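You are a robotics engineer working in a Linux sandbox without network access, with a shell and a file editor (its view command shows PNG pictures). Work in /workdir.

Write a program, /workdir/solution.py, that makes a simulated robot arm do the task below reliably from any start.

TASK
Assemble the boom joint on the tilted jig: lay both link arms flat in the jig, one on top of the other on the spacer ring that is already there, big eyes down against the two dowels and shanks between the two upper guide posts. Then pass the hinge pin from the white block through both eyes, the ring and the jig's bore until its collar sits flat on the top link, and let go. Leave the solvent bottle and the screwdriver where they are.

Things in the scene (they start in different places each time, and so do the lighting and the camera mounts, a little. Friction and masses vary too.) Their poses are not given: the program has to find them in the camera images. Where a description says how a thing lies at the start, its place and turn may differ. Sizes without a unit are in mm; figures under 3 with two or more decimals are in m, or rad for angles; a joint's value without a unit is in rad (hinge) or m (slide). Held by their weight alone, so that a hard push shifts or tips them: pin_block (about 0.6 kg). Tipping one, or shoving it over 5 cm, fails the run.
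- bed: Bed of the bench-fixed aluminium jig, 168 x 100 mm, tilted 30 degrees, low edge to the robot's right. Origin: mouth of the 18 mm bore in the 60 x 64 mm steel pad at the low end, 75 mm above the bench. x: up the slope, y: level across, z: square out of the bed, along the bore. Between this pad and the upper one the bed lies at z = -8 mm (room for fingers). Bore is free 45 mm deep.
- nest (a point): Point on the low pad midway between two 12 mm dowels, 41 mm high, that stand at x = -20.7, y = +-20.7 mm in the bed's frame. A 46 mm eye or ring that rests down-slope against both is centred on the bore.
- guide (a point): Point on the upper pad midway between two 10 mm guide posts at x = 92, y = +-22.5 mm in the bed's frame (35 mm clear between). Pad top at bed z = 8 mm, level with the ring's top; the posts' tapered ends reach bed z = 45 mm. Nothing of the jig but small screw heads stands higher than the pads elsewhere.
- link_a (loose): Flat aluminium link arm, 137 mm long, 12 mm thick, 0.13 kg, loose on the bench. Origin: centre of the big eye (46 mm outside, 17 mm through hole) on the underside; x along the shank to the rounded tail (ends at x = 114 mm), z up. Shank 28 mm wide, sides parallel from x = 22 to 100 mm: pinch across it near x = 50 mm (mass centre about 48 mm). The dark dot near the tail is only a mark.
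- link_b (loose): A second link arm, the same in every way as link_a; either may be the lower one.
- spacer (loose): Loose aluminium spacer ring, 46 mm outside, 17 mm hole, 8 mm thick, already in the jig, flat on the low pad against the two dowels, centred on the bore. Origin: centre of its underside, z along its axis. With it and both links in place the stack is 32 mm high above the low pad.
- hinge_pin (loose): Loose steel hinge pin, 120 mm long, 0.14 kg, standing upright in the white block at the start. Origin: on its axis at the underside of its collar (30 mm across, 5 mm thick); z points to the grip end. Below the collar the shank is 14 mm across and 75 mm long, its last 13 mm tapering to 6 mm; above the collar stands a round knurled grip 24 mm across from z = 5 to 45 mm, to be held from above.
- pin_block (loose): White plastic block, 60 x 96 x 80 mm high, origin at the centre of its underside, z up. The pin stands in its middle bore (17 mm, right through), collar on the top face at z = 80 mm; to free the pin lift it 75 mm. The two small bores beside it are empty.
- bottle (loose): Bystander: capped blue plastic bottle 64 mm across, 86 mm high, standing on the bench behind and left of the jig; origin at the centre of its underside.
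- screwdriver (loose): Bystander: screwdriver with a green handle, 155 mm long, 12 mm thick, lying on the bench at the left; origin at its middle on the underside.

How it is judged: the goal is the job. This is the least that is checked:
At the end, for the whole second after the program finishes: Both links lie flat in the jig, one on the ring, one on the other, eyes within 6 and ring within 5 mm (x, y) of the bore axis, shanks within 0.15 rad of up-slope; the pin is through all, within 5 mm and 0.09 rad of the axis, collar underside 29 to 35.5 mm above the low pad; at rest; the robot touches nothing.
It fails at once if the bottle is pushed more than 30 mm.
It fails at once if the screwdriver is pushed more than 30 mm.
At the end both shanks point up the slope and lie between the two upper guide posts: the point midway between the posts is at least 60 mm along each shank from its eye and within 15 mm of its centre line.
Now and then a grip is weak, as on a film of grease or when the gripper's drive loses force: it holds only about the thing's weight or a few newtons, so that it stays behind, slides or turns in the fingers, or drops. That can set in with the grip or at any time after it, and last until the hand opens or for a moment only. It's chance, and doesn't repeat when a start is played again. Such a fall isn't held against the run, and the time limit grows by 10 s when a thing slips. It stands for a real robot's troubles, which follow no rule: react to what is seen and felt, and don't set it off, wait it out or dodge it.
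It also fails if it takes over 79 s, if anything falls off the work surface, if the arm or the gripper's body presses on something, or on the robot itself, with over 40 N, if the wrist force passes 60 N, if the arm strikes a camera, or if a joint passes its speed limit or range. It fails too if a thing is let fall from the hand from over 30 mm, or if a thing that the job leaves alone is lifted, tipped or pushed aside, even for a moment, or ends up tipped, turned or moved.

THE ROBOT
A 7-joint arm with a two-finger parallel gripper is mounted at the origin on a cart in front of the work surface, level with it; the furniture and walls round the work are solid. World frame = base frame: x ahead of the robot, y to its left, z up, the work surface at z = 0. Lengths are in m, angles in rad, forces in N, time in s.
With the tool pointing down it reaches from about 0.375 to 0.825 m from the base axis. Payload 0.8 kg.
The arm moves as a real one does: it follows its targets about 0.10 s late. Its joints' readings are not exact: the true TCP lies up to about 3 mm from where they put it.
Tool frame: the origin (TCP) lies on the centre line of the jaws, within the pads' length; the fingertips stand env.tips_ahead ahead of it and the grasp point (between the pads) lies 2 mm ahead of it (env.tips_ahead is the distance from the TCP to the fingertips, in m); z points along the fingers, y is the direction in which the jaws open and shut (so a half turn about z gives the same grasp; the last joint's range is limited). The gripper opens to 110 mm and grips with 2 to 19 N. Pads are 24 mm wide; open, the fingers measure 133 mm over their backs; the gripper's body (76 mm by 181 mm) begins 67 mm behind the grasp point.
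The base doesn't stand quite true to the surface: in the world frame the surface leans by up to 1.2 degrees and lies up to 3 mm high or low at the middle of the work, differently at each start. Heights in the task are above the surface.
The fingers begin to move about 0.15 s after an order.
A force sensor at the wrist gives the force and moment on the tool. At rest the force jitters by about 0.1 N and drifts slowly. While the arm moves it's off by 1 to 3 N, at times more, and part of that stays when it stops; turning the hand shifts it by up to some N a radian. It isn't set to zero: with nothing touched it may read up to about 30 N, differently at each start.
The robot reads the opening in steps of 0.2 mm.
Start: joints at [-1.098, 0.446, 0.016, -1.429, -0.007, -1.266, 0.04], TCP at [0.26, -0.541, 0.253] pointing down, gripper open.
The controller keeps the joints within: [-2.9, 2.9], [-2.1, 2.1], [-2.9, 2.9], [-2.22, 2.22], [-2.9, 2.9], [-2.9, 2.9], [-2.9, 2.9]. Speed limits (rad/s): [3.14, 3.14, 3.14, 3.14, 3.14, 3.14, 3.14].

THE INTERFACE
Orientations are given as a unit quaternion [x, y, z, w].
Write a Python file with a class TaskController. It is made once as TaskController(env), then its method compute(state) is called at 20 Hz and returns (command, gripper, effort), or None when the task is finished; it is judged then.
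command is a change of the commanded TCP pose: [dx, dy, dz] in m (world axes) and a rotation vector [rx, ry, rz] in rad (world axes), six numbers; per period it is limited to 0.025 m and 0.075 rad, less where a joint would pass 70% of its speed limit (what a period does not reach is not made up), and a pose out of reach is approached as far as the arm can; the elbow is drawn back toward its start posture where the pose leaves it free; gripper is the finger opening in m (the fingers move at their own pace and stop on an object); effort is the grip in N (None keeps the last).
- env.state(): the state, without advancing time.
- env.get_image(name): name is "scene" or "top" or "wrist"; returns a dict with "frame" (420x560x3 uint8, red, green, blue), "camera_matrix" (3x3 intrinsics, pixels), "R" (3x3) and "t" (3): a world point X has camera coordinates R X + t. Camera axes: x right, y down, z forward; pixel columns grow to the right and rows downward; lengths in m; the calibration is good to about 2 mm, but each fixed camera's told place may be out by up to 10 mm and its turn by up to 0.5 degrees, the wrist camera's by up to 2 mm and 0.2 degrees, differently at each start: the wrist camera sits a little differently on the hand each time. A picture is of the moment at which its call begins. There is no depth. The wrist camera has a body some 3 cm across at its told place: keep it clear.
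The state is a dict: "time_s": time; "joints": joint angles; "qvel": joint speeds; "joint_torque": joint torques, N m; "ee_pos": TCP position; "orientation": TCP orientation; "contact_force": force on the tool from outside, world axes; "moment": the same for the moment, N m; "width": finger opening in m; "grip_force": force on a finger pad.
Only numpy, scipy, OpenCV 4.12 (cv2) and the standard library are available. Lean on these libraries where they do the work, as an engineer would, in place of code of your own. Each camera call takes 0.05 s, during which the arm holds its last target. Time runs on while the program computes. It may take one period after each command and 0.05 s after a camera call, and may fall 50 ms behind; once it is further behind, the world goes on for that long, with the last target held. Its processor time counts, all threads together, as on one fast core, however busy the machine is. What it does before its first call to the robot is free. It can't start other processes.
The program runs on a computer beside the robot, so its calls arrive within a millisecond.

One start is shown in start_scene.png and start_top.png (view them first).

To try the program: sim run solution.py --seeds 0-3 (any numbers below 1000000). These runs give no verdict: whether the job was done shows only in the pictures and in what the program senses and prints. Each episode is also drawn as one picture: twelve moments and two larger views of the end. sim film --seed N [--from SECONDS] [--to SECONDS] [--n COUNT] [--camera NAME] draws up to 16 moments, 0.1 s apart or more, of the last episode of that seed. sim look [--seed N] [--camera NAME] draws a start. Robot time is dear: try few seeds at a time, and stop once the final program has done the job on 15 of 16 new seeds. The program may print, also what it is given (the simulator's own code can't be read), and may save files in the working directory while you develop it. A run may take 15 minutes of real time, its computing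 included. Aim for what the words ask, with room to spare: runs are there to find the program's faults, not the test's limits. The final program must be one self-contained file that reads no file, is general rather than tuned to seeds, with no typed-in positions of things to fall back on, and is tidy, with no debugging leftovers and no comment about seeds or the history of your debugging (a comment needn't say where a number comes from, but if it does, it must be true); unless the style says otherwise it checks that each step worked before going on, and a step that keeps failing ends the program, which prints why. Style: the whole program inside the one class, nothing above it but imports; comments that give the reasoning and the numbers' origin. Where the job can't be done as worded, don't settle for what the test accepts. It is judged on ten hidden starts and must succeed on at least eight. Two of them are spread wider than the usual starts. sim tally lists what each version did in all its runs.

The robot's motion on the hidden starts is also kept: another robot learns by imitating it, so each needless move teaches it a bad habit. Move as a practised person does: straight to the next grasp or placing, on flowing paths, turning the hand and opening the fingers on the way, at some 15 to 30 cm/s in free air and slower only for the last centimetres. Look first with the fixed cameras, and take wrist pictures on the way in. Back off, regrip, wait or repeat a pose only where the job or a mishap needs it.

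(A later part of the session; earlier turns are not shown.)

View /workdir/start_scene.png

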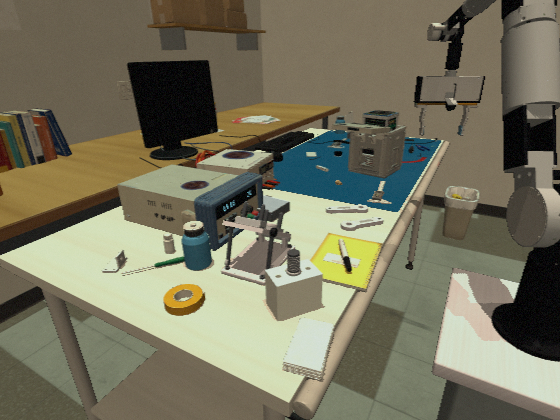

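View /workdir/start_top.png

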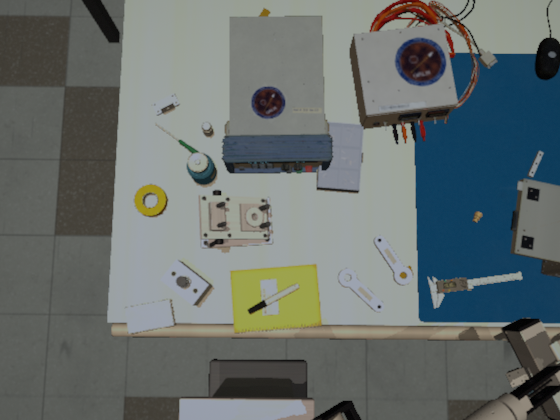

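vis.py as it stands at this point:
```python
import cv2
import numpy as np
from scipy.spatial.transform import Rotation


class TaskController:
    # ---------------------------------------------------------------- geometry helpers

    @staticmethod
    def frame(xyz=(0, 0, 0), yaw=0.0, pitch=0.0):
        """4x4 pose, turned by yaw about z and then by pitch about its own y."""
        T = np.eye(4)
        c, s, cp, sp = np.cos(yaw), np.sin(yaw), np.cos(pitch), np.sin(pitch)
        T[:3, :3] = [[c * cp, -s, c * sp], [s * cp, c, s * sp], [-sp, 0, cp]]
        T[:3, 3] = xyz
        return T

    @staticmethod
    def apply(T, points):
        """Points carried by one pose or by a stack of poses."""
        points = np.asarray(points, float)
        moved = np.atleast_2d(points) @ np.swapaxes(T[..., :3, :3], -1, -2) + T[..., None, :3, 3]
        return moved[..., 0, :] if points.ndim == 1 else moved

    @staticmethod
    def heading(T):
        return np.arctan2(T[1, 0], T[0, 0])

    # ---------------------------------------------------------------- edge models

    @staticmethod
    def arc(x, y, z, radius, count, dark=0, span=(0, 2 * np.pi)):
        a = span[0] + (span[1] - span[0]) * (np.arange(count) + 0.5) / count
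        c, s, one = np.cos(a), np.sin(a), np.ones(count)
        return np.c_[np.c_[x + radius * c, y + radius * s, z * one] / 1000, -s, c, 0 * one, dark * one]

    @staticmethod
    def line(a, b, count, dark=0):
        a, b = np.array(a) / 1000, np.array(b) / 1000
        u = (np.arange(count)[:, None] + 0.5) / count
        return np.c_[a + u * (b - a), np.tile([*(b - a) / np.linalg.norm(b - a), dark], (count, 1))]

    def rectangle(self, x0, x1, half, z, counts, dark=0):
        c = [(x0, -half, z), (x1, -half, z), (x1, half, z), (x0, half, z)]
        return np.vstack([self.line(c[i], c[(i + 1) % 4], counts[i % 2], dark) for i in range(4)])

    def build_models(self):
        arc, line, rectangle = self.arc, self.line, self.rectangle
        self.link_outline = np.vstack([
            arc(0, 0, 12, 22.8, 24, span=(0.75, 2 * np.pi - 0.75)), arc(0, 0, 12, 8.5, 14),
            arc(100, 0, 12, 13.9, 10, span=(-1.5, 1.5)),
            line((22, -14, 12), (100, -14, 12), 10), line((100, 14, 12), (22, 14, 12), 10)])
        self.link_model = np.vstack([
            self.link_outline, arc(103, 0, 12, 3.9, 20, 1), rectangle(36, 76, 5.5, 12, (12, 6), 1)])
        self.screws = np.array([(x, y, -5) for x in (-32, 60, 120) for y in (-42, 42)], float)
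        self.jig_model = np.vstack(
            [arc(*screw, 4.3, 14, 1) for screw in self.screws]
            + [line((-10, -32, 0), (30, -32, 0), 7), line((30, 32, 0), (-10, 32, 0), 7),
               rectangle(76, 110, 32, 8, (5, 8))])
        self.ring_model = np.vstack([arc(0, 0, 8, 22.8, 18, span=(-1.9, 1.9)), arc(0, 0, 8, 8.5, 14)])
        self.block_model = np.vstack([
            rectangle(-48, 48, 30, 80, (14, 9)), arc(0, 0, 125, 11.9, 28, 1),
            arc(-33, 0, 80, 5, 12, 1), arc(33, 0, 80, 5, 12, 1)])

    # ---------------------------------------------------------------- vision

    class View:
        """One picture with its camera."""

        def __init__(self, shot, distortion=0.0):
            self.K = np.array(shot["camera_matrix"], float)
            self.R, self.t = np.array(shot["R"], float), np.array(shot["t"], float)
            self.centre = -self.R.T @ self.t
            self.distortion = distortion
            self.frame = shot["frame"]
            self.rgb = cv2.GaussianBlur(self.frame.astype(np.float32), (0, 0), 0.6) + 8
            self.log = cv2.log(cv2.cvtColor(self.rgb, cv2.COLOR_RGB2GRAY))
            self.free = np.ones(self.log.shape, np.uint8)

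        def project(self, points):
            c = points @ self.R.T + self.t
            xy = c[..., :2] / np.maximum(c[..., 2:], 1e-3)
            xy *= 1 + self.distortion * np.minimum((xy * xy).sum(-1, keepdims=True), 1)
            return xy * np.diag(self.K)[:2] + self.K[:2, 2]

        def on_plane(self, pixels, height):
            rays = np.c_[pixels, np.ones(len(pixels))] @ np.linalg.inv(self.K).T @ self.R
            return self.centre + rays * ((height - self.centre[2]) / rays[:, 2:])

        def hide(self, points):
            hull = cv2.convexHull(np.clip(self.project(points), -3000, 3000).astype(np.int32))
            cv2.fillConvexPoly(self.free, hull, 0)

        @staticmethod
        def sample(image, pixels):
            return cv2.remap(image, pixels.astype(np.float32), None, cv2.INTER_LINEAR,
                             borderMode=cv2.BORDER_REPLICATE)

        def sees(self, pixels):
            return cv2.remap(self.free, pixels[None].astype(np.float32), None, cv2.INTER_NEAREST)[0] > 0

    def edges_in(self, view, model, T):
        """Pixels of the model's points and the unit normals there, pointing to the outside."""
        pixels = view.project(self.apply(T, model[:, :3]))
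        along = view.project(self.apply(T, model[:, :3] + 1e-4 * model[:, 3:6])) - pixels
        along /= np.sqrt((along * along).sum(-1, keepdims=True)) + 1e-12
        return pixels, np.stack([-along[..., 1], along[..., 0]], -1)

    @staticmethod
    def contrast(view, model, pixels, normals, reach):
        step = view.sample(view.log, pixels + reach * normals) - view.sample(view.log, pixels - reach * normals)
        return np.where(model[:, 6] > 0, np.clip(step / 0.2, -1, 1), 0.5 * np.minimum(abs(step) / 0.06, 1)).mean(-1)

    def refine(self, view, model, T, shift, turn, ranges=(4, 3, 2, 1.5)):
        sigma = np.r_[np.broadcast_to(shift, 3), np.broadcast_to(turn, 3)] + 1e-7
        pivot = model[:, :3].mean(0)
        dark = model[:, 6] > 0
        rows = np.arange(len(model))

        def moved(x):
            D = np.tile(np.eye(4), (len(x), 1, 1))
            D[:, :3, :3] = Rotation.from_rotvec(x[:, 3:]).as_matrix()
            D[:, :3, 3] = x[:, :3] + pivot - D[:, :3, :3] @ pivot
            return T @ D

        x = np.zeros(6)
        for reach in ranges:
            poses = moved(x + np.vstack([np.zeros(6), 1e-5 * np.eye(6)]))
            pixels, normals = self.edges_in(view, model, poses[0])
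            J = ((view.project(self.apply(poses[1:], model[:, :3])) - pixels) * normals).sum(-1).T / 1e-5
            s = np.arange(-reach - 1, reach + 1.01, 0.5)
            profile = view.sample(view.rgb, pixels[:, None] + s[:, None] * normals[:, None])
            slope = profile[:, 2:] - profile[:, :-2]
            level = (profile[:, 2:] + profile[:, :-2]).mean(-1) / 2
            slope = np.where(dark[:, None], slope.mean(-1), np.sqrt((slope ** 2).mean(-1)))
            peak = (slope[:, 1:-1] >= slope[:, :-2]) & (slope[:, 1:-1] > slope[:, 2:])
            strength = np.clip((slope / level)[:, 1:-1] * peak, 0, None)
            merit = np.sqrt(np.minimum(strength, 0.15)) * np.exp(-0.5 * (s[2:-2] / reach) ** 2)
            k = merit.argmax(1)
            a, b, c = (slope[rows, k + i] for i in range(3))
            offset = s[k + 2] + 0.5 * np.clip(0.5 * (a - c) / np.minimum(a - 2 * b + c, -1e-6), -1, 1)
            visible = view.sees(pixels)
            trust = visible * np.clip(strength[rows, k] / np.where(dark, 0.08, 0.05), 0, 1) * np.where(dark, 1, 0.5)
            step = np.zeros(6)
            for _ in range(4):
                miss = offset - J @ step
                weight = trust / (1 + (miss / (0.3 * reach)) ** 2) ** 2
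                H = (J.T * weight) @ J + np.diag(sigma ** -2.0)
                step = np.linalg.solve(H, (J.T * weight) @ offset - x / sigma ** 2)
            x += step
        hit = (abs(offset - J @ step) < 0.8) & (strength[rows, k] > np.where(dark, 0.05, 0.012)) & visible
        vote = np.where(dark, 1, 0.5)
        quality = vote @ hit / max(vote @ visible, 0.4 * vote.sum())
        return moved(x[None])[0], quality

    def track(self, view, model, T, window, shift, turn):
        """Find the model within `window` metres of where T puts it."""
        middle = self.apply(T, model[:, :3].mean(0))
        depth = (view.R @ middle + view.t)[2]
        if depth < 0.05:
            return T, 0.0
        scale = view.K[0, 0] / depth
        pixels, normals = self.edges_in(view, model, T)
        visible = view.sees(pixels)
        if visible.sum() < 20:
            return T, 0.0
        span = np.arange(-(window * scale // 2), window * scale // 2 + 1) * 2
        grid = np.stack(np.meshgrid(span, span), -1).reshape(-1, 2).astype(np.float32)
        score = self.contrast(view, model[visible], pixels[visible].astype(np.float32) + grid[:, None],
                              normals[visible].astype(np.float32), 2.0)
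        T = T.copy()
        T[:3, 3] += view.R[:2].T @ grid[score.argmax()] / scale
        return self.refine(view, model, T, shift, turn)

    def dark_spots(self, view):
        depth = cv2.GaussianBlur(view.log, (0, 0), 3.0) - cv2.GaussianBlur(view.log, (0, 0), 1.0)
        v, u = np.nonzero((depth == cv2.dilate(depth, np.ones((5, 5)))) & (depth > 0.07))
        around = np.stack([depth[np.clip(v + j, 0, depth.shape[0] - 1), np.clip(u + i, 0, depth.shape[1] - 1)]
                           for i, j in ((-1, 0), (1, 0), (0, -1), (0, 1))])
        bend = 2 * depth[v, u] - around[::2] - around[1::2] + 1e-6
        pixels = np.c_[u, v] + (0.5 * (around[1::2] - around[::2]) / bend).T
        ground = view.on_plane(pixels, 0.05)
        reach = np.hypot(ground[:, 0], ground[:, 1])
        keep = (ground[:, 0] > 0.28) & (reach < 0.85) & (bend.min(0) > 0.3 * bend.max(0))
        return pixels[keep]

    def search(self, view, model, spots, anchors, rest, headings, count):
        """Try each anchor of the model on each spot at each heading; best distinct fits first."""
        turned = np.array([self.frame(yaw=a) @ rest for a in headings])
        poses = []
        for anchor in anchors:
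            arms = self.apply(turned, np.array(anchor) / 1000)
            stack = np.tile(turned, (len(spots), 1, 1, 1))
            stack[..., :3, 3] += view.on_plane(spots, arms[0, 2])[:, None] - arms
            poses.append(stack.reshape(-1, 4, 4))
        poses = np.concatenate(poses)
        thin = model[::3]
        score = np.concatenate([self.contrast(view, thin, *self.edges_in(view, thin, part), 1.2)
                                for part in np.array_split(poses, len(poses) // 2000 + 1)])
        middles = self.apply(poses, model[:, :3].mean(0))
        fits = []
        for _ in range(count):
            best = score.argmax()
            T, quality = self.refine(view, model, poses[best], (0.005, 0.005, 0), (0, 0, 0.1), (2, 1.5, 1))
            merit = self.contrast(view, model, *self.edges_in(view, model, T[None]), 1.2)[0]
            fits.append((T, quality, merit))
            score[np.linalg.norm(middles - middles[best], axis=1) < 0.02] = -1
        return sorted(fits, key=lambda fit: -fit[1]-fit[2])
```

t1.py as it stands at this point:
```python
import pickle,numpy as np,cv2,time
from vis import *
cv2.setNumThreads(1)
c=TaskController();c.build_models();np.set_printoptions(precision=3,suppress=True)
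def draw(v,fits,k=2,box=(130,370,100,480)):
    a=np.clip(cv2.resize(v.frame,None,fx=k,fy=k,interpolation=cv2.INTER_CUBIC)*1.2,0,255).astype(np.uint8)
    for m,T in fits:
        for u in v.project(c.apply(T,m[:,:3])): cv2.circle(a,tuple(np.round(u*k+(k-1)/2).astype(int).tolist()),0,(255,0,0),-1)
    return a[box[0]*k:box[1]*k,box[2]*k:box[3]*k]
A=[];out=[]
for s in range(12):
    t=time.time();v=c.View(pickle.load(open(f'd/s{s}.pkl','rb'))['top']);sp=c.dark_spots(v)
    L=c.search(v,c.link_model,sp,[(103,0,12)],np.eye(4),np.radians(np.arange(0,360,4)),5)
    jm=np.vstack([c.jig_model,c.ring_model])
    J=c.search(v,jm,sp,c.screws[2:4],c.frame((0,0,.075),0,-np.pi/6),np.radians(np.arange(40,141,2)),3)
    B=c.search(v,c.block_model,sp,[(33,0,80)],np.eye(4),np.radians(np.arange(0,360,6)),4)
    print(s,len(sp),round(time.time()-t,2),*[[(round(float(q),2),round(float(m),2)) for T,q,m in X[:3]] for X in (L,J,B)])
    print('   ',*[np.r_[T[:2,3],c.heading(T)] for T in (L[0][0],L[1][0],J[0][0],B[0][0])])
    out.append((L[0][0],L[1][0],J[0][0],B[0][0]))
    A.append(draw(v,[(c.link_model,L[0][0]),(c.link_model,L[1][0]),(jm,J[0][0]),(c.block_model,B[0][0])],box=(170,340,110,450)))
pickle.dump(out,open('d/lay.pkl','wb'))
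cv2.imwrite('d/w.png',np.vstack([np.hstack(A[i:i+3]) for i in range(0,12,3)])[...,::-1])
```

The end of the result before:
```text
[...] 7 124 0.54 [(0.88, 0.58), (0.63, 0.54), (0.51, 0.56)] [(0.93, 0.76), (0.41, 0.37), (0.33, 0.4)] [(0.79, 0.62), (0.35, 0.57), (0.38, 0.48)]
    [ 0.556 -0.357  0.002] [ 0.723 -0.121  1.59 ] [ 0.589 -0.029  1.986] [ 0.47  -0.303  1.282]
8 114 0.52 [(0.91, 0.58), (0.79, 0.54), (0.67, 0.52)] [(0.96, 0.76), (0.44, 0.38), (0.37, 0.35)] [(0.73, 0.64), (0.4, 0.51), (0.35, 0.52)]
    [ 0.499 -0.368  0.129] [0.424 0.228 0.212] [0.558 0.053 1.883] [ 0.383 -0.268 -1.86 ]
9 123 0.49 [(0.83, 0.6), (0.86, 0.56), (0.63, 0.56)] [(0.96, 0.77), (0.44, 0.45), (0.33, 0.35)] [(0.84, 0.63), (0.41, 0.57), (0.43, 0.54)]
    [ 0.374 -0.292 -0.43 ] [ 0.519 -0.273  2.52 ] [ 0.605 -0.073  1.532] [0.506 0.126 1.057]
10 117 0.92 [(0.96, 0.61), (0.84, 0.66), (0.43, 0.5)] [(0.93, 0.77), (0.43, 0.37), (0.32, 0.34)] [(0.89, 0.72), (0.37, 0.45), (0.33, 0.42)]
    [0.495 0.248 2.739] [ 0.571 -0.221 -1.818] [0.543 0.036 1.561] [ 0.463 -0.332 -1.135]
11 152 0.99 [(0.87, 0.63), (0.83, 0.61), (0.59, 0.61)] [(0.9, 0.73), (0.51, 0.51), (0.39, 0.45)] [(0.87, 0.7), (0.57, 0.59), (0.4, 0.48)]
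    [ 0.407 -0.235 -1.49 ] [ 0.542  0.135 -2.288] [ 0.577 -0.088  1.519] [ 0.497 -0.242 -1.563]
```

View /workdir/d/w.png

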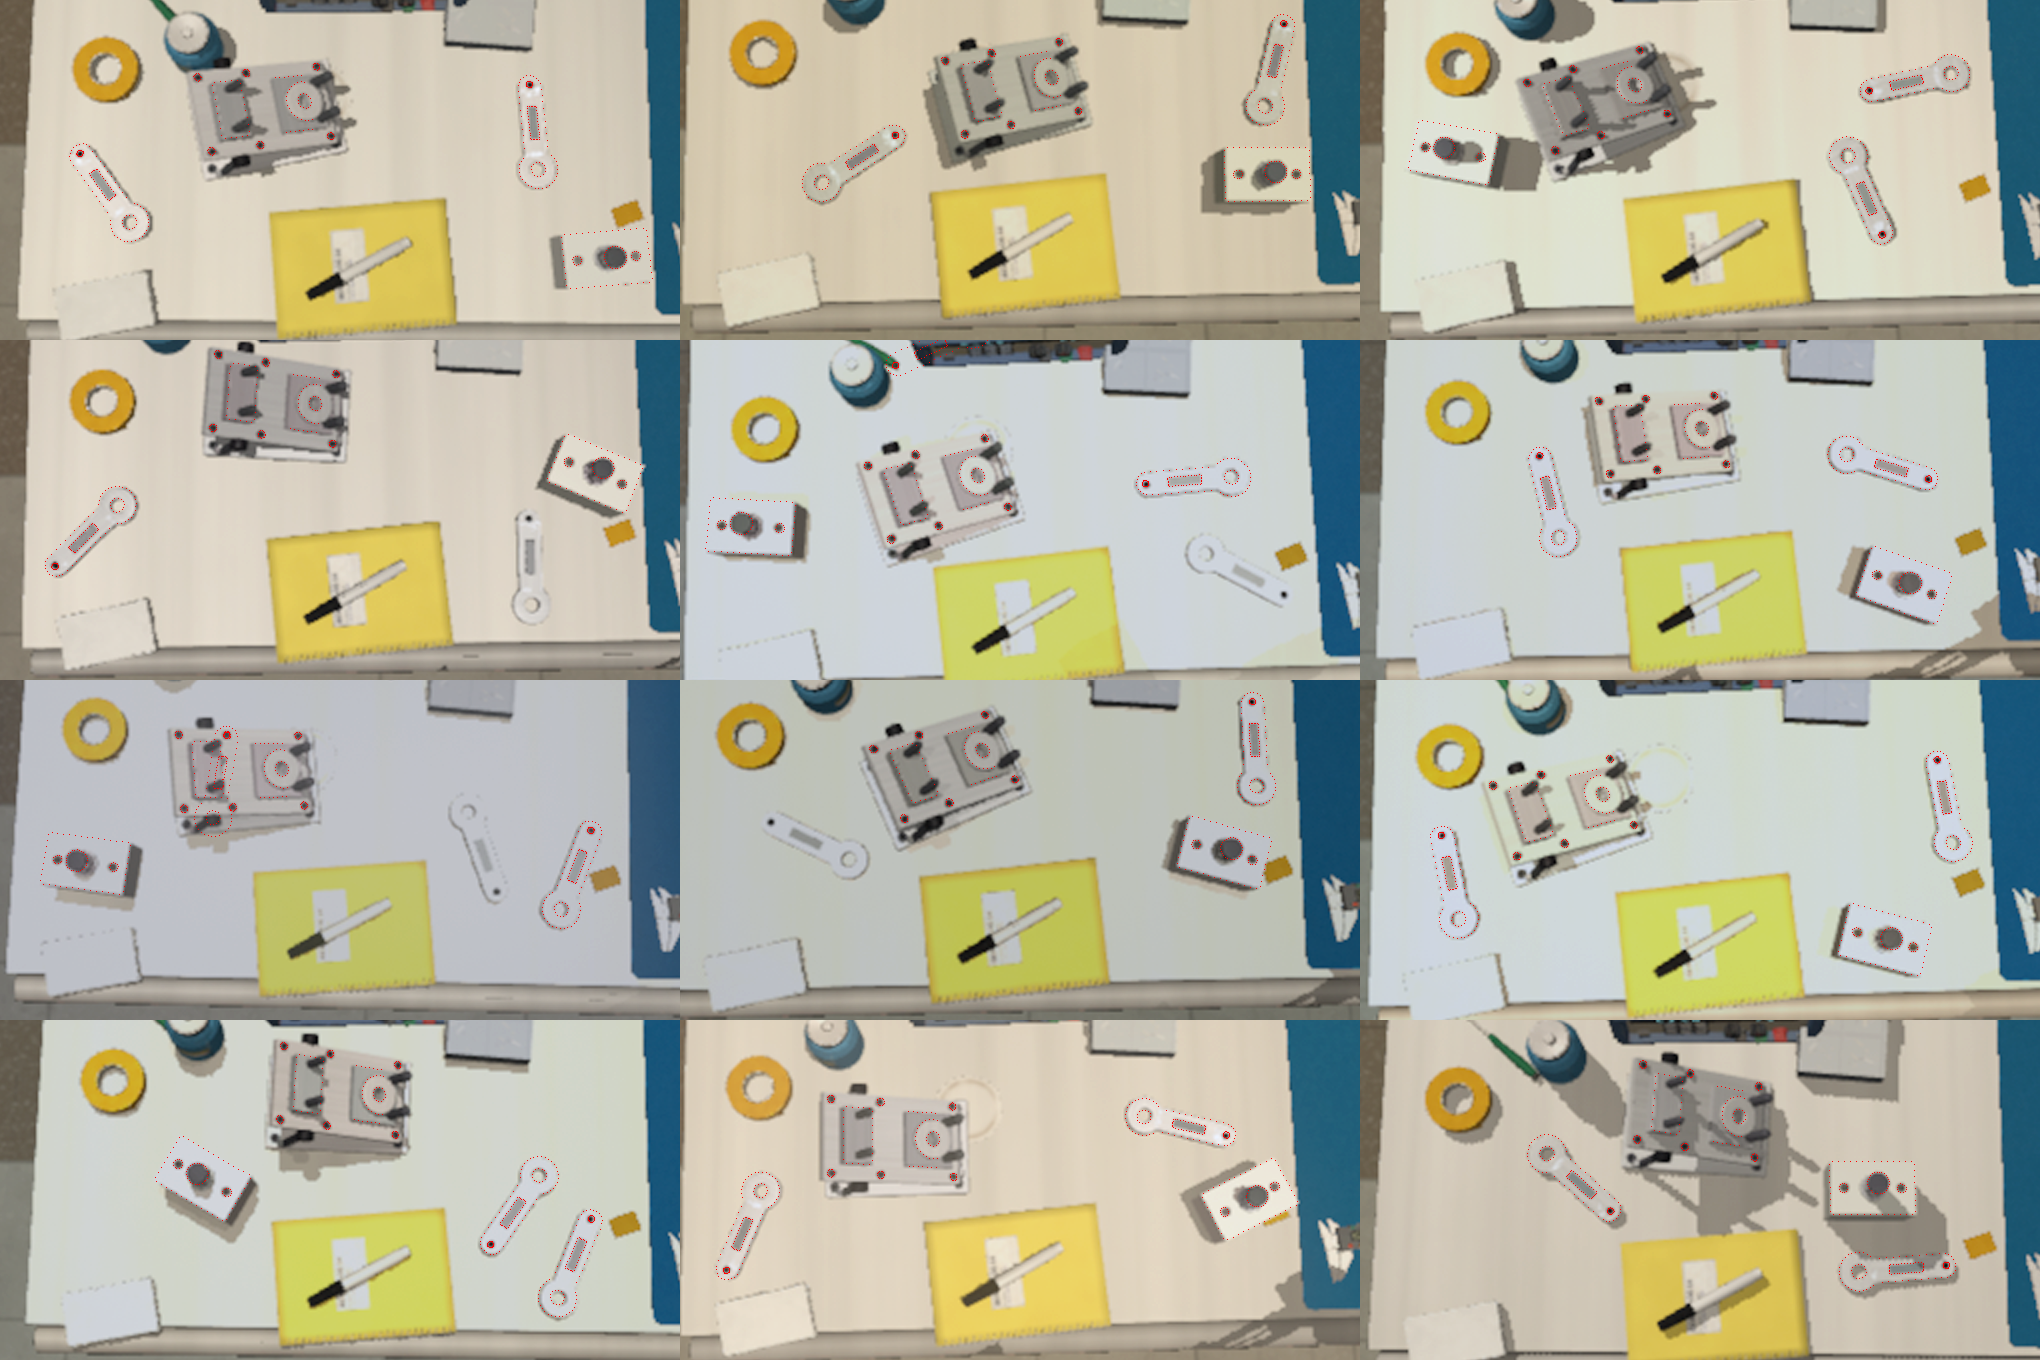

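```bash
cd /workdir; python3 - <<'E'
s=open('vis.py').read()
i=s.index("    def dark_spots"); s=s[:i]+'''    def dark_spots(self, view):
        wide = cv2.GaussianBlur(view.log, (0, 0), 3.0)
        depth = wide - cv2.GaussianBlur(view.log, (0, 0), 1.0)
        peaks = (depth == cv2.dilate(depth, np.ones((5, 5)))) & (depth > 0.06) & (wide > np.percentile(wide, 90) - 1.1)
        v, u = np.array(np.nonzero(peaks[1:-1, 1:-1])) + 1
        before, after = np.c_[depth[v, u - 1], depth[v - 1, u]], np.c_[depth[v, u + 1], depth[v + 1, u]]
        pixels = np.c_[u, v] + 0.5 * (after - before) / (2 * depth[v, u, None] - before - after + 1e-6)
        ground = view.on_plane(pixels, 0.05)
        return pixels[(ground[:, 0] > 0.28) & (np.hypot(ground[:, 0], ground[:, 1]) < 0.83)]

    def likeness(self, view, pattern, poses):
        seen = view.sample(view.log, view.project(self.apply(poses, pattern[:, :3] / 1000)))
        seen -= seen.mean(1, keepdims=True)
        shade = pattern[:, 3] - pattern[:, 3].mean()
        return seen @ shade / (np.linalg.norm(seen, axis=1) * np.linalg.norm(shade) + 1e-3)

    def search(self, view, model, pattern, spots, anchors, rest, headings, count):
        """Try each anchor of the model on each spot at each heading; best distinct fits first."""
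        turned = np.array([self.frame(yaw=a) @ rest for a in np.radians(headings)])
        poses = []
        for anchor in anchors:
            arms = self.apply(turned, np.array(anchor) / 1000)
            stack = np.tile(turned, (len(spots), 1, 1, 1))
            stack[..., :3, 3] += view.on_plane(spots, arms[0, 2])[:, None] - arms
            poses.append(stack.reshape(-1, 4, 4))
        poses = np.concatenate(poses)[:32000]
        score = self.likeness(view, pattern, poses)
        middles = self.apply(poses, model[:, :3].mean(0))
        fits = []
        for _ in range(count):
            best = score.argmax()
            T, quality = self.refine(view, model, poses[best], (0.005, 0.005, 0), (0, 0, 0.1), (2, 1.5, 1))
            fits.append((T, quality, self.likeness(view, pattern, T[None])[0]))
            score[np.linalg.norm(middles - middles[best], axis=1) < 0.02] = -1
        return sorted(fits, key=lambda fit: -fit[1]-fit[2])
'''
s=s.replace('''
    # ---------------------------------------------------------------- vision''','''        self.link_pattern = np.array(
            [(x, y, 12, 0) for x in (26, 42, 56, 70, 84, 94, 104) for y in (-9.5, 9.5)]
            + [(x, 0, 12, 0) for x in (-16, 16, 28, 84, 93)] + [(0, y, 12, 0) for y in (-16, 16)]
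            + [(x, y, 12, -0.3) for x in (40, 51, 61, 72) for y in (-2, 2)] + [(103, 0, 12, -0.9)])
        self.jig_pattern = np.array(
            [(*screw, -1) for screw in self.screws]
            + [(x, y, -8, 0) for x in (-12, 15, 45, 75, 105) for y in (-42, 42)]
            + [(120, y, -8, 0) for y in (-28, 0, 28)] + [(0, y, 8, 0) for y in (-15, 15)]
            + [(x, y, z, -1) for x, z in ((-20.7, 30), (92, 25)) for y in (-21.5, 21.5)])
        self.block_pattern = np.array(
            [(x, y, 80, 0) for x in (-42, -28, 28, 42) for y in (-23, -12, 12, 23)]
            + [(x, 0, 80, -0.6) for x in (-34, -32, 32, 34)]
            + [(x, y, 125, -0.9) for x in (-6, 6) for y in (-6, 6)])

    # ---------------------------------------------------------------- vision''')
open('vis.py','w').write(s)
s=open('t1.py').read()
s=s.replace("c.link_model,sp","c.link_model,c.link_pattern,sp").replace("jm,sp","jm,c.jig_pattern,sp").replace("c.block_model,sp","c.block_model,c.block_pattern,sp").replace("np.radians(np.arange(0,360,4))","np.arange(0,360,3)").replace("np.radians","")
open('t1.py','w').write(s)
E
OMP_NUM_THREADS=1 python3 t1.py
cat > t2.py <<'E'
import pickle,numpy as np,cv2
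from vis import *
c=TaskController();c.build_models();np.set_printoptions(precision=3,suppress=True)
lay=pickle.load(open('d/lay.pkl','rb'))
def box(T,P,lo,hi):
    q=c.apply(np.linalg.inv(T),P);lo=np.array(lo)/1e3;hi=np.array(hi)/1e3;d=np.maximum(lo-q,q-hi)
    return (np.linalg.norm(np.maximum(d,0),axis=1)+np.minimum(d.max(1),0)).min()
body=np.array([(x,y,z) for x in np.linspace(-38,38,7) for y in np.linspace(-90.5,90.5,15) for z in (-65,-85,-105,-130)])/1e3
for s,(a,b,J,B) in enumerate(lay):
    for L in (a,b):
        r=[]
        for gx,p in ((50,0),(35,0),(65,0),(50,.4),(50,-.4)):
            H=L@c.frame((gx/1e3,0,.016),0,p)@np.diag([1,-1,-1,1]);P=c.apply(H,body)
            q=c.apply(np.linalg.inv(B),P)
            r.append(np.round(1e3*np.array([min(box(J,P,(-40,-50,-80),(128,50,-4)),box(J,P,(87,-28,0),(97,28,45)),box(J,P,(-27,-27,0),(-14,27,41))),box(B,P,(-48,-30,0),(48,30,80)),(np.hypot(q[:,0],q[:,1])[q[:,2]<.13]).min()-.012])).astype(int))
        print(s,*r)
o=pickle.load(open('d/s0.pkl','rb'));v=c.View(o['top']);w=c.View(o['scene'])
for z in (.08,.1,.12): print(v.on_plane(np.array([[238,167],[345,164.]]),z), w.project(v.on_plane(np.array([[238,167],[345,164.]]),z)))
E
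python3 t2.py
```

```text
0 340 3.36 [(0.88, 1.0), (0.87, 0.99), (0.58, 0.77)] [(0.9, 1.0), (0.26, 0.56), (0.17, 0.59)] [(0.77, 0.99), (0.47, 0.9), (0.29, 0.81)]
    [0.446 0.211 0.672] [ 0.508 -0.274  0.082] [0.579 0.006 1.77 ] [ 0.401 -0.337 -1.49 ]
1 360 3.18 [(0.92, 0.98), (0.92, 0.98), (0.37, 0.79)] [(0.92, 0.99), (0.2, 0.65), (0.15, 0.62)] [(0.77, 0.98), (0.28, 0.85), (0.25, 0.84)]
    [ 0.457  0.187 -1.01 ] [ 0.538 -0.342 -0.256] [ 0.567 -0.082  1.814] [ 0.454 -0.326 -1.582]
2 383 0.86 [(0.84, 0.99), (0.53, 0.77), (0.48, 0.73)] [(0.85, 0.98), (0.46, 0.67), (0.24, 0.64)] [(0.6, 0.94), (0.37, 0.89), (0.31, 0.87)]
    [ 0.599 -0.356  1.74 ] [0.57  0.041 2.076] [0.585 0.029 1.953] [0.514 0.239 1.36 ]
3 343 0.49 [(0.93, 0.99), (0.88, 0.99), (0.32, 0.86)] [(0.94, 0.99), (0.29, 0.67), (0.2, 0.63)] [(0.83, 0.99), (0.31, 0.87), (0.31, 0.82)]
    [0.493 0.217 2.354] [ 0.368 -0.276 -0.029] [ 0.601 -0.022  1.513] [ 0.515 -0.346 -1.986]
4 321 0.95 [(0.81, 0.97), (0.74, 0.96), (0.36, 0.83)] [(0.9, 0.99), (0.18, 0.59), (0.13, 0.58)] [(0.75, 0.97), (0.37, 0.85), (0.3, 0.85)]
    [ 0.538 -0.309  1.628] [ 0.448 -0.273 -2.092] [ 0.54  -0.005  1.861] [0.493 0.247 1.483]
5 347 0.65 [(0.92, 1.0), (0.88, 0.99), (0.44, 0.82)] [(0.85, 0.98), (0.26, 0.68), (0.13, 0.6)] [(0.87, 0.95), (0.41, 0.75), (0.31, 0.81)]
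    [ 0.56  -0.232 -1.93 ] [0.465 0.117 0.269] [ 0.581 -0.054  1.71 ] [ 0.396 -0.283 -1.933]
6 326 0.61 [(0.79, 0.99), (0.78, 0.99), (0.41, 0.81)] [(0.96, 0.99), (0.19, 0.58), (0.17, 0.56)] [(0.79, 0.97), (0.41, 0.83), (0.26, 0.86)]
    [ 0.53  -0.217 -2.788] [ 0.415 -0.33  -0.359] [0.567 0.011 1.689] [0.452 0.23  1.464]
7 359 0.48 [(0.86, 1.0), (0.86, 0.99), (0.41, 0.82)] [(0.93, 0.99), (0.18, 0.66), (0.15, 0.57)] [(0.79, 0.98), (0.34, 0.84), (0.29, 0.87)]
    [ 0.556 -0.36   0.049] [0.473 0.13  1.085] [ 0.589 -0.029  1.986] [ 0.47  -0.303  1.282]
8 330 0.55 [(0.96, 1.0), (0.79, 1.0), (0.39, 0.88)] [(0.95, 0.99), (0.2, 0.66), (0.18, 0.58)] [(0.73, 0.97), (0.3, 0.87), (0.25, 0.85)]
    [ 0.499 -0.366  0.102] [0.424 0.228 0.212] [0.558 0.053 1.889] [ 0.383 -0.268 -1.86 ]
9 354 0.52 [(0.88, 1.0), (0.86, 0.99), (0.41, 0.82)] [(0.97, 0.99), (0.13, 0.67), (0.17, 0.63)] [(0.84, 0.97), (0.43, 0.86), (0.27, 0.9)]
    [ 0.372 -0.296 -0.366] [ 0.519 -0.273  2.52 ] [ 0.605 -0.073  1.533] [0.506 0.126 1.057]
10 322 0.48 [(0.96, 0.98), (0.86, 0.98), (0.41, 0.82)] [(0.93, 0.99), (0.21, 0.63), (0.12, 0.6)] [(0.89, 0.99), (0.38, 0.87), (0.33, 0.87)]
    [0.495 0.248 2.739] [ 0.572 -0.221 -1.831] [0.543 0.036 1.561] [ 0.463 -0.332 -1.135]
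11 417 0.51 [(0.83, 0.99), (0.87, 0.85), (0.44, 0.83)] [(0.9, 0.97), (0.19, 0.62), (0.14, 0.63)] [(0.87, 0.97), (0.15, 0.92), (0.11, 0.88)]
    [ 0.542  0.135 -2.288] [ 0.407 -0.235 -1.49 ] [ 0.577 -0.088  1.515] [ 0.497 -0.242 -1.563]
0 [  7 443 486] [  1 432 474] [ 13 455 498] [ 23 465 508] [  2 410 449]
0 [136  93 111] [136  78  96] [136 108 126] [136 122 140] [137  58  64]
1 [ 41 342 379] [ 55 355 393] [ 27 329 366] [ 13 305 338] [ 71 366 404]
1 [128  57  86] [123  42  71] [135  72 101] [142  86 114] [118  27  38]
2 [246 457 501] [261 472 516] [231 442 486] [200 412 453] [274 486 529]
2 [-37  57 101] [-36  72 116] [-38  42  86] [-35  26  53] [-22  86 129]
3 [120 460 505] [106 448 492] [135 473 517] [150 484 528] [ 86 424 466]
3 [167  17  49] [175  32  64] [158   4  34] [144  -3   2] [185  46  77]
4 [166 417 457] [181 432 472] [151 402 442] [120 372 410] [194 446 485]
4 [233 450 490] [218 436 476] [248 464 505] [263 477 517] [194 407 444]
5 [135  15  36] [120  15  43] [150  15  33] [163  15  33] [91 18 52]
5 [-33 284 320] [-33 275 312] [-34 293 329] [-33 301 337] [-30 260 296]
6 [116 315 356] [105 311 352] [127 320 360] [139 326 364] [ 88 306 347]
6 [231 429 468] [231 425 462] [231 434 473] [232 439 479] [231 418 452]
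7 [189  51  82] [189  36  67] [189  65  97] [189  79 111] [189  21  35]
7 [-14 362 399] [-22 347 385] [ -6 377 413] [  6 390 426] [-29 318 353]
8 [272  85 106] [272  71  91] [272  99 121] [272 112 134] [273  53  60]
8 [-31 366 404] [-30 359 399] [-31 372 410] [-29 379 415] [-24 350 388]
9 [155 300 341] [159 299 340] [152 301 343] [150 303 345] [164 299 339]
9 [ 70 218 262] [ 70 226 271] [ 70 210 254] [ 71 200 238] [ 71 235 279]
10 [ 37 446 489] [ 23 439 483] [ 52 452 496] [ 67 459 502] [  2 429 472]
10 [205   1  35] [190   8  50] [220   1  20] [233 -19 -11] [159  23  63]
11 [-28 205 245] [-30 217 259] [-27 192 232] [-28 172 205] [-19 229 271]
11 [121   1  -9] [108   1  -7] [134   1   0] [146   1  14] [ 85 -19 -10]
[[ 0.705  0.058  0.08 ]
 [ 0.711 -0.191  0.08 ]] [[198.277 225.658]
 [249.269 190.951]]
[[ 0.7    0.057  0.1  ]
 [ 0.706 -0.189  0.1  ]] [[199.38  218.351]
 [249.959 185.193]]
[[ 0.695  0.055  0.12 ]
 [ 0.701 -0.187  0.12 ]] [[200.506 210.89 ]
 [250.665 179.303]]
```

```bash
cd /workdir; python3 - <<'E'
s=open('vis.py').read()
s=s.replace(" & (wide > np.percentile(wide, 90) - 1.1)","")
s=s.replace("""        return pixels[(ground[:, 0] > 0.28) & (np.hypot(ground[:, 0], ground[:, 1]) < 0.83)]
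""","""        pixels = pixels[(ground[:, 0] > 0.28) & (np.hypot(ground[:, 0], ground[:, 1]) < 0.83)]
        around = view.sample(view.log, pixels[:, None] + self.arc(0, 0, 0, 3300, 12)[:, :2])
        rise = np.percentile(around, 25, axis=1) - view.sample(view.log, pixels[None])[0]
        return pixels[np.argsort(-rise)[:min(80, (rise > 0.15).sum())]]
""").replace("[:32000]","")
open('vis.py','w').write(s)
s=open('t2.py').read()
s=s.replace("box(J,P,(-40,-50,-80),(128,50,-4))","box(J,P,(-40,-50,-20),(128,50,-4)),box(J@c.frame((0,0,0),0,np.pi/6),P,(-40,-50,-80),(115,50,-20)),box(J@c.frame((0,0,0),0,np.pi/6),P,(70,-66,-80),(115,66,35))")
open('t2.py','w').write(s)
E
OMP_NUM_THREADS=1 python3 t1.py | grep -v '^  '; python3 t2.py; python3 - <<'E'
import pickle,cv2,numpy as np
D=[pickle.load(open(f'/workdir/d/s{k}.pkl','rb')) for k in (3,10,5)]
T=[cv2.resize(d['scene']['frame'][150:310,170:330],None,fx=4,fy=4,interpolation=cv2.INTER_CUBIC) for d in D]
cv2.imwrite('/workdir/d/w.png',np.hstack(T)[:,:,::-1])
E
```

View /workdir/d/w.png

```text
0 80 0.38 [(0.88, 1.0), (0.87, 0.99), (0.46, 0.78)] [(0.9, 1.0), (0.26, 0.56), (0.17, 0.59)] [(0.77, 0.99), (0.48, 0.83), (0.29, 0.81)]
1 80 0.17 [(0.92, 0.98), (0.92, 0.98), (0.37, 0.79)] [(0.92, 0.99), (0.2, 0.65), (0.15, 0.62)] [(0.77, 0.98), (0.31, 0.83), (0.28, 0.85)]
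2 80 0.16 [(0.87, 0.98), (0.84, 0.99), (0.46, 0.81)] [(0.85, 0.98), (0.46, 0.67), (0.24, 0.64)] [(0.6, 0.94), (0.37, 0.89), (0.29, 0.79)]
3 80 0.16 [(0.93, 0.99), (0.88, 0.99), (0.32, 0.86)] [(0.94, 0.99), (0.23, 0.55), (0.17, 0.56)] [(0.83, 0.99), (0.41, 0.77), (0.31, 0.87)]
4 80 0.15 [(0.81, 0.97), (0.74, 0.96), (0.39, 0.81)] [(0.9, 0.99), (0.21, 0.55), (0.13, 0.58)] [(0.75, 0.97), (0.37, 0.85), (0.3, 0.85)]
5 80 0.15 [(0.92, 1.0), (0.88, 0.99), (0.44, 0.82)] [(0.85, 0.98), (0.26, 0.68), (0.13, 0.6)] [(0.87, 0.95), (0.31, 0.81), (0.3, 0.78)]
6 80 0.15 [(0.79, 0.99), (0.78, 0.99), (0.41, 0.81)] [(0.96, 0.99), (0.23, 0.56), (0.23, 0.53)] [(0.79, 0.97), (0.26, 0.86), (0.27, 0.84)]
7 80 0.15 [(0.86, 1.0), (0.86, 0.99), (0.45, 0.81)] [(0.93, 0.99), (0.18, 0.66), (0.12, 0.62)] [(0.79, 0.98), (0.34, 0.84), (0.29, 0.87)]
8 80 0.15 [(0.96, 1.0), (0.79, 1.0), (0.54, 0.83)] [(0.95, 0.99), (0.2, 0.66), (0.18, 0.58)] [(0.73, 0.97), (0.45, 0.75), (0.27, 0.83)]
9 80 0.15 [(0.88, 1.0), (0.86, 0.99), (0.41, 0.82)] [(0.97, 0.99), (0.13, 0.67), (0.23, 0.54)] [(0.84, 0.97), (0.43, 0.86), (0.44, 0.8)]
10 76 0.13 [(0.96, 0.98), (0.86, 0.98), (0.41, 0.82)] [(0.93, 0.99), (0.21, 0.63), (0.14, 0.6)] [(0.89, 0.99), (0.38, 0.87), (0.31, 0.85)]
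11 80 0.15 [(0.83, 0.99), (0.87, 0.85), (0.44, 0.83)] [(0.9, 0.97), (0.19, 0.62), (0.14, 0.63)] [(0.87, 0.97), (0.24, 0.8), (0.23, 0.81)]
0 [ 32 443 486] [ 25 432 474] [ 39 455 498] [ 50 465 508] [ 21 410 449]
0 [136  93 111] [136  78  96] [136 108 126] [136 122 140] [137  58  64]
1 [ 68 342 379] [ 83 355 393] [ 53 329 366] [ 20 305 338] [ 96 366 404]
1 [128  57  86] [123  42  71] [135  72 101] [142  86 114] [118  27  38]
2 [154 338 375] [142 330 368] [167 347 383] [181 354 390] [128 317 354]
2 [246 457 501] [261 472 516] [231 442 486] [200 412 453] [274 486 529]
3 [132 460 505] [117 448 492] [147 473 517] [160 484 528] [ 85 424 466]
3 [160  17  49] [169  32  64] [152   4  34] [144  -3   2] [179  46  77]
4 [166 417 457] [181 432 472] [151 402 442] [120 372 410] [194 446 485]
4 [228 450 490] [213 436 476] [243 464 505] [257 477 517] [191 407 444]
5 [130  15  36] [115  15  43] [145  15  33] [160  15  33] [91 18 52]
5 [-15 284 320] [-16 275 312] [-15 293 329] [-15 301 337] [-15 260 296]
6 [111 315 356] [102 311 352] [120 320 360] [132 326 364] [ 88 306 347]
6 [226 429 468] [225 425 462] [228 434 473] [231 439 479] [224 418 452]
7 [186  51  82] [186  36  67] [186  65  97] [189  79 111] [185  21  35]
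7 [  8 362 399] [  0 347 385] [ 17 377 413] [ 31 390 426] [-10 318 353]
8 [272  85 106] [272  71  91] [272  99 121] [272 112 134] [273  53  60]
8 [ -7 366 404] [ -5 359 399] [ -8 372 410] [-11 379 415] [ -4 350 388]
9 [150 300 341] [152 299 340] [149 301 343] [147 303 345] [157 299 339]
9 [ 66 218 262] [ 66 226 271] [ 66 210 254] [ 65 200 238] [ 71 235 279]
10 [ 35 446 489] [ 20 439 483] [ 49 452 496] [ 63 459 502] [  2 429 472]
10 [205   1  35] [190   8  50] [220   1  20] [233 -19 -11] [159  23  63]
11 [-20 205 245] [ -8 217 259] [-22 192 232] [-20 172 205] [  2 229 271]
11 [120   1  -9] [107   1  -7] [134   1   0] [146   1  14] [ 85 -19 -10]
[[ 0.705  0.058  0.08 ]
 [ 0.711 -0.191  0.08 ]] [[198.277 225.658]
 [249.269 190.951]]
[[ 0.7    0.057  0.1  ]
 [ 0.706 -0.189  0.1  ]] [[199.38  218.351]
 [249.959 185.193]]
[[ 0.695  0.055  0.12 ]
 [ 0.701 -0.187  0.12 ]] [[200.506 210.89 ]
 [250.665 179.303]]
```

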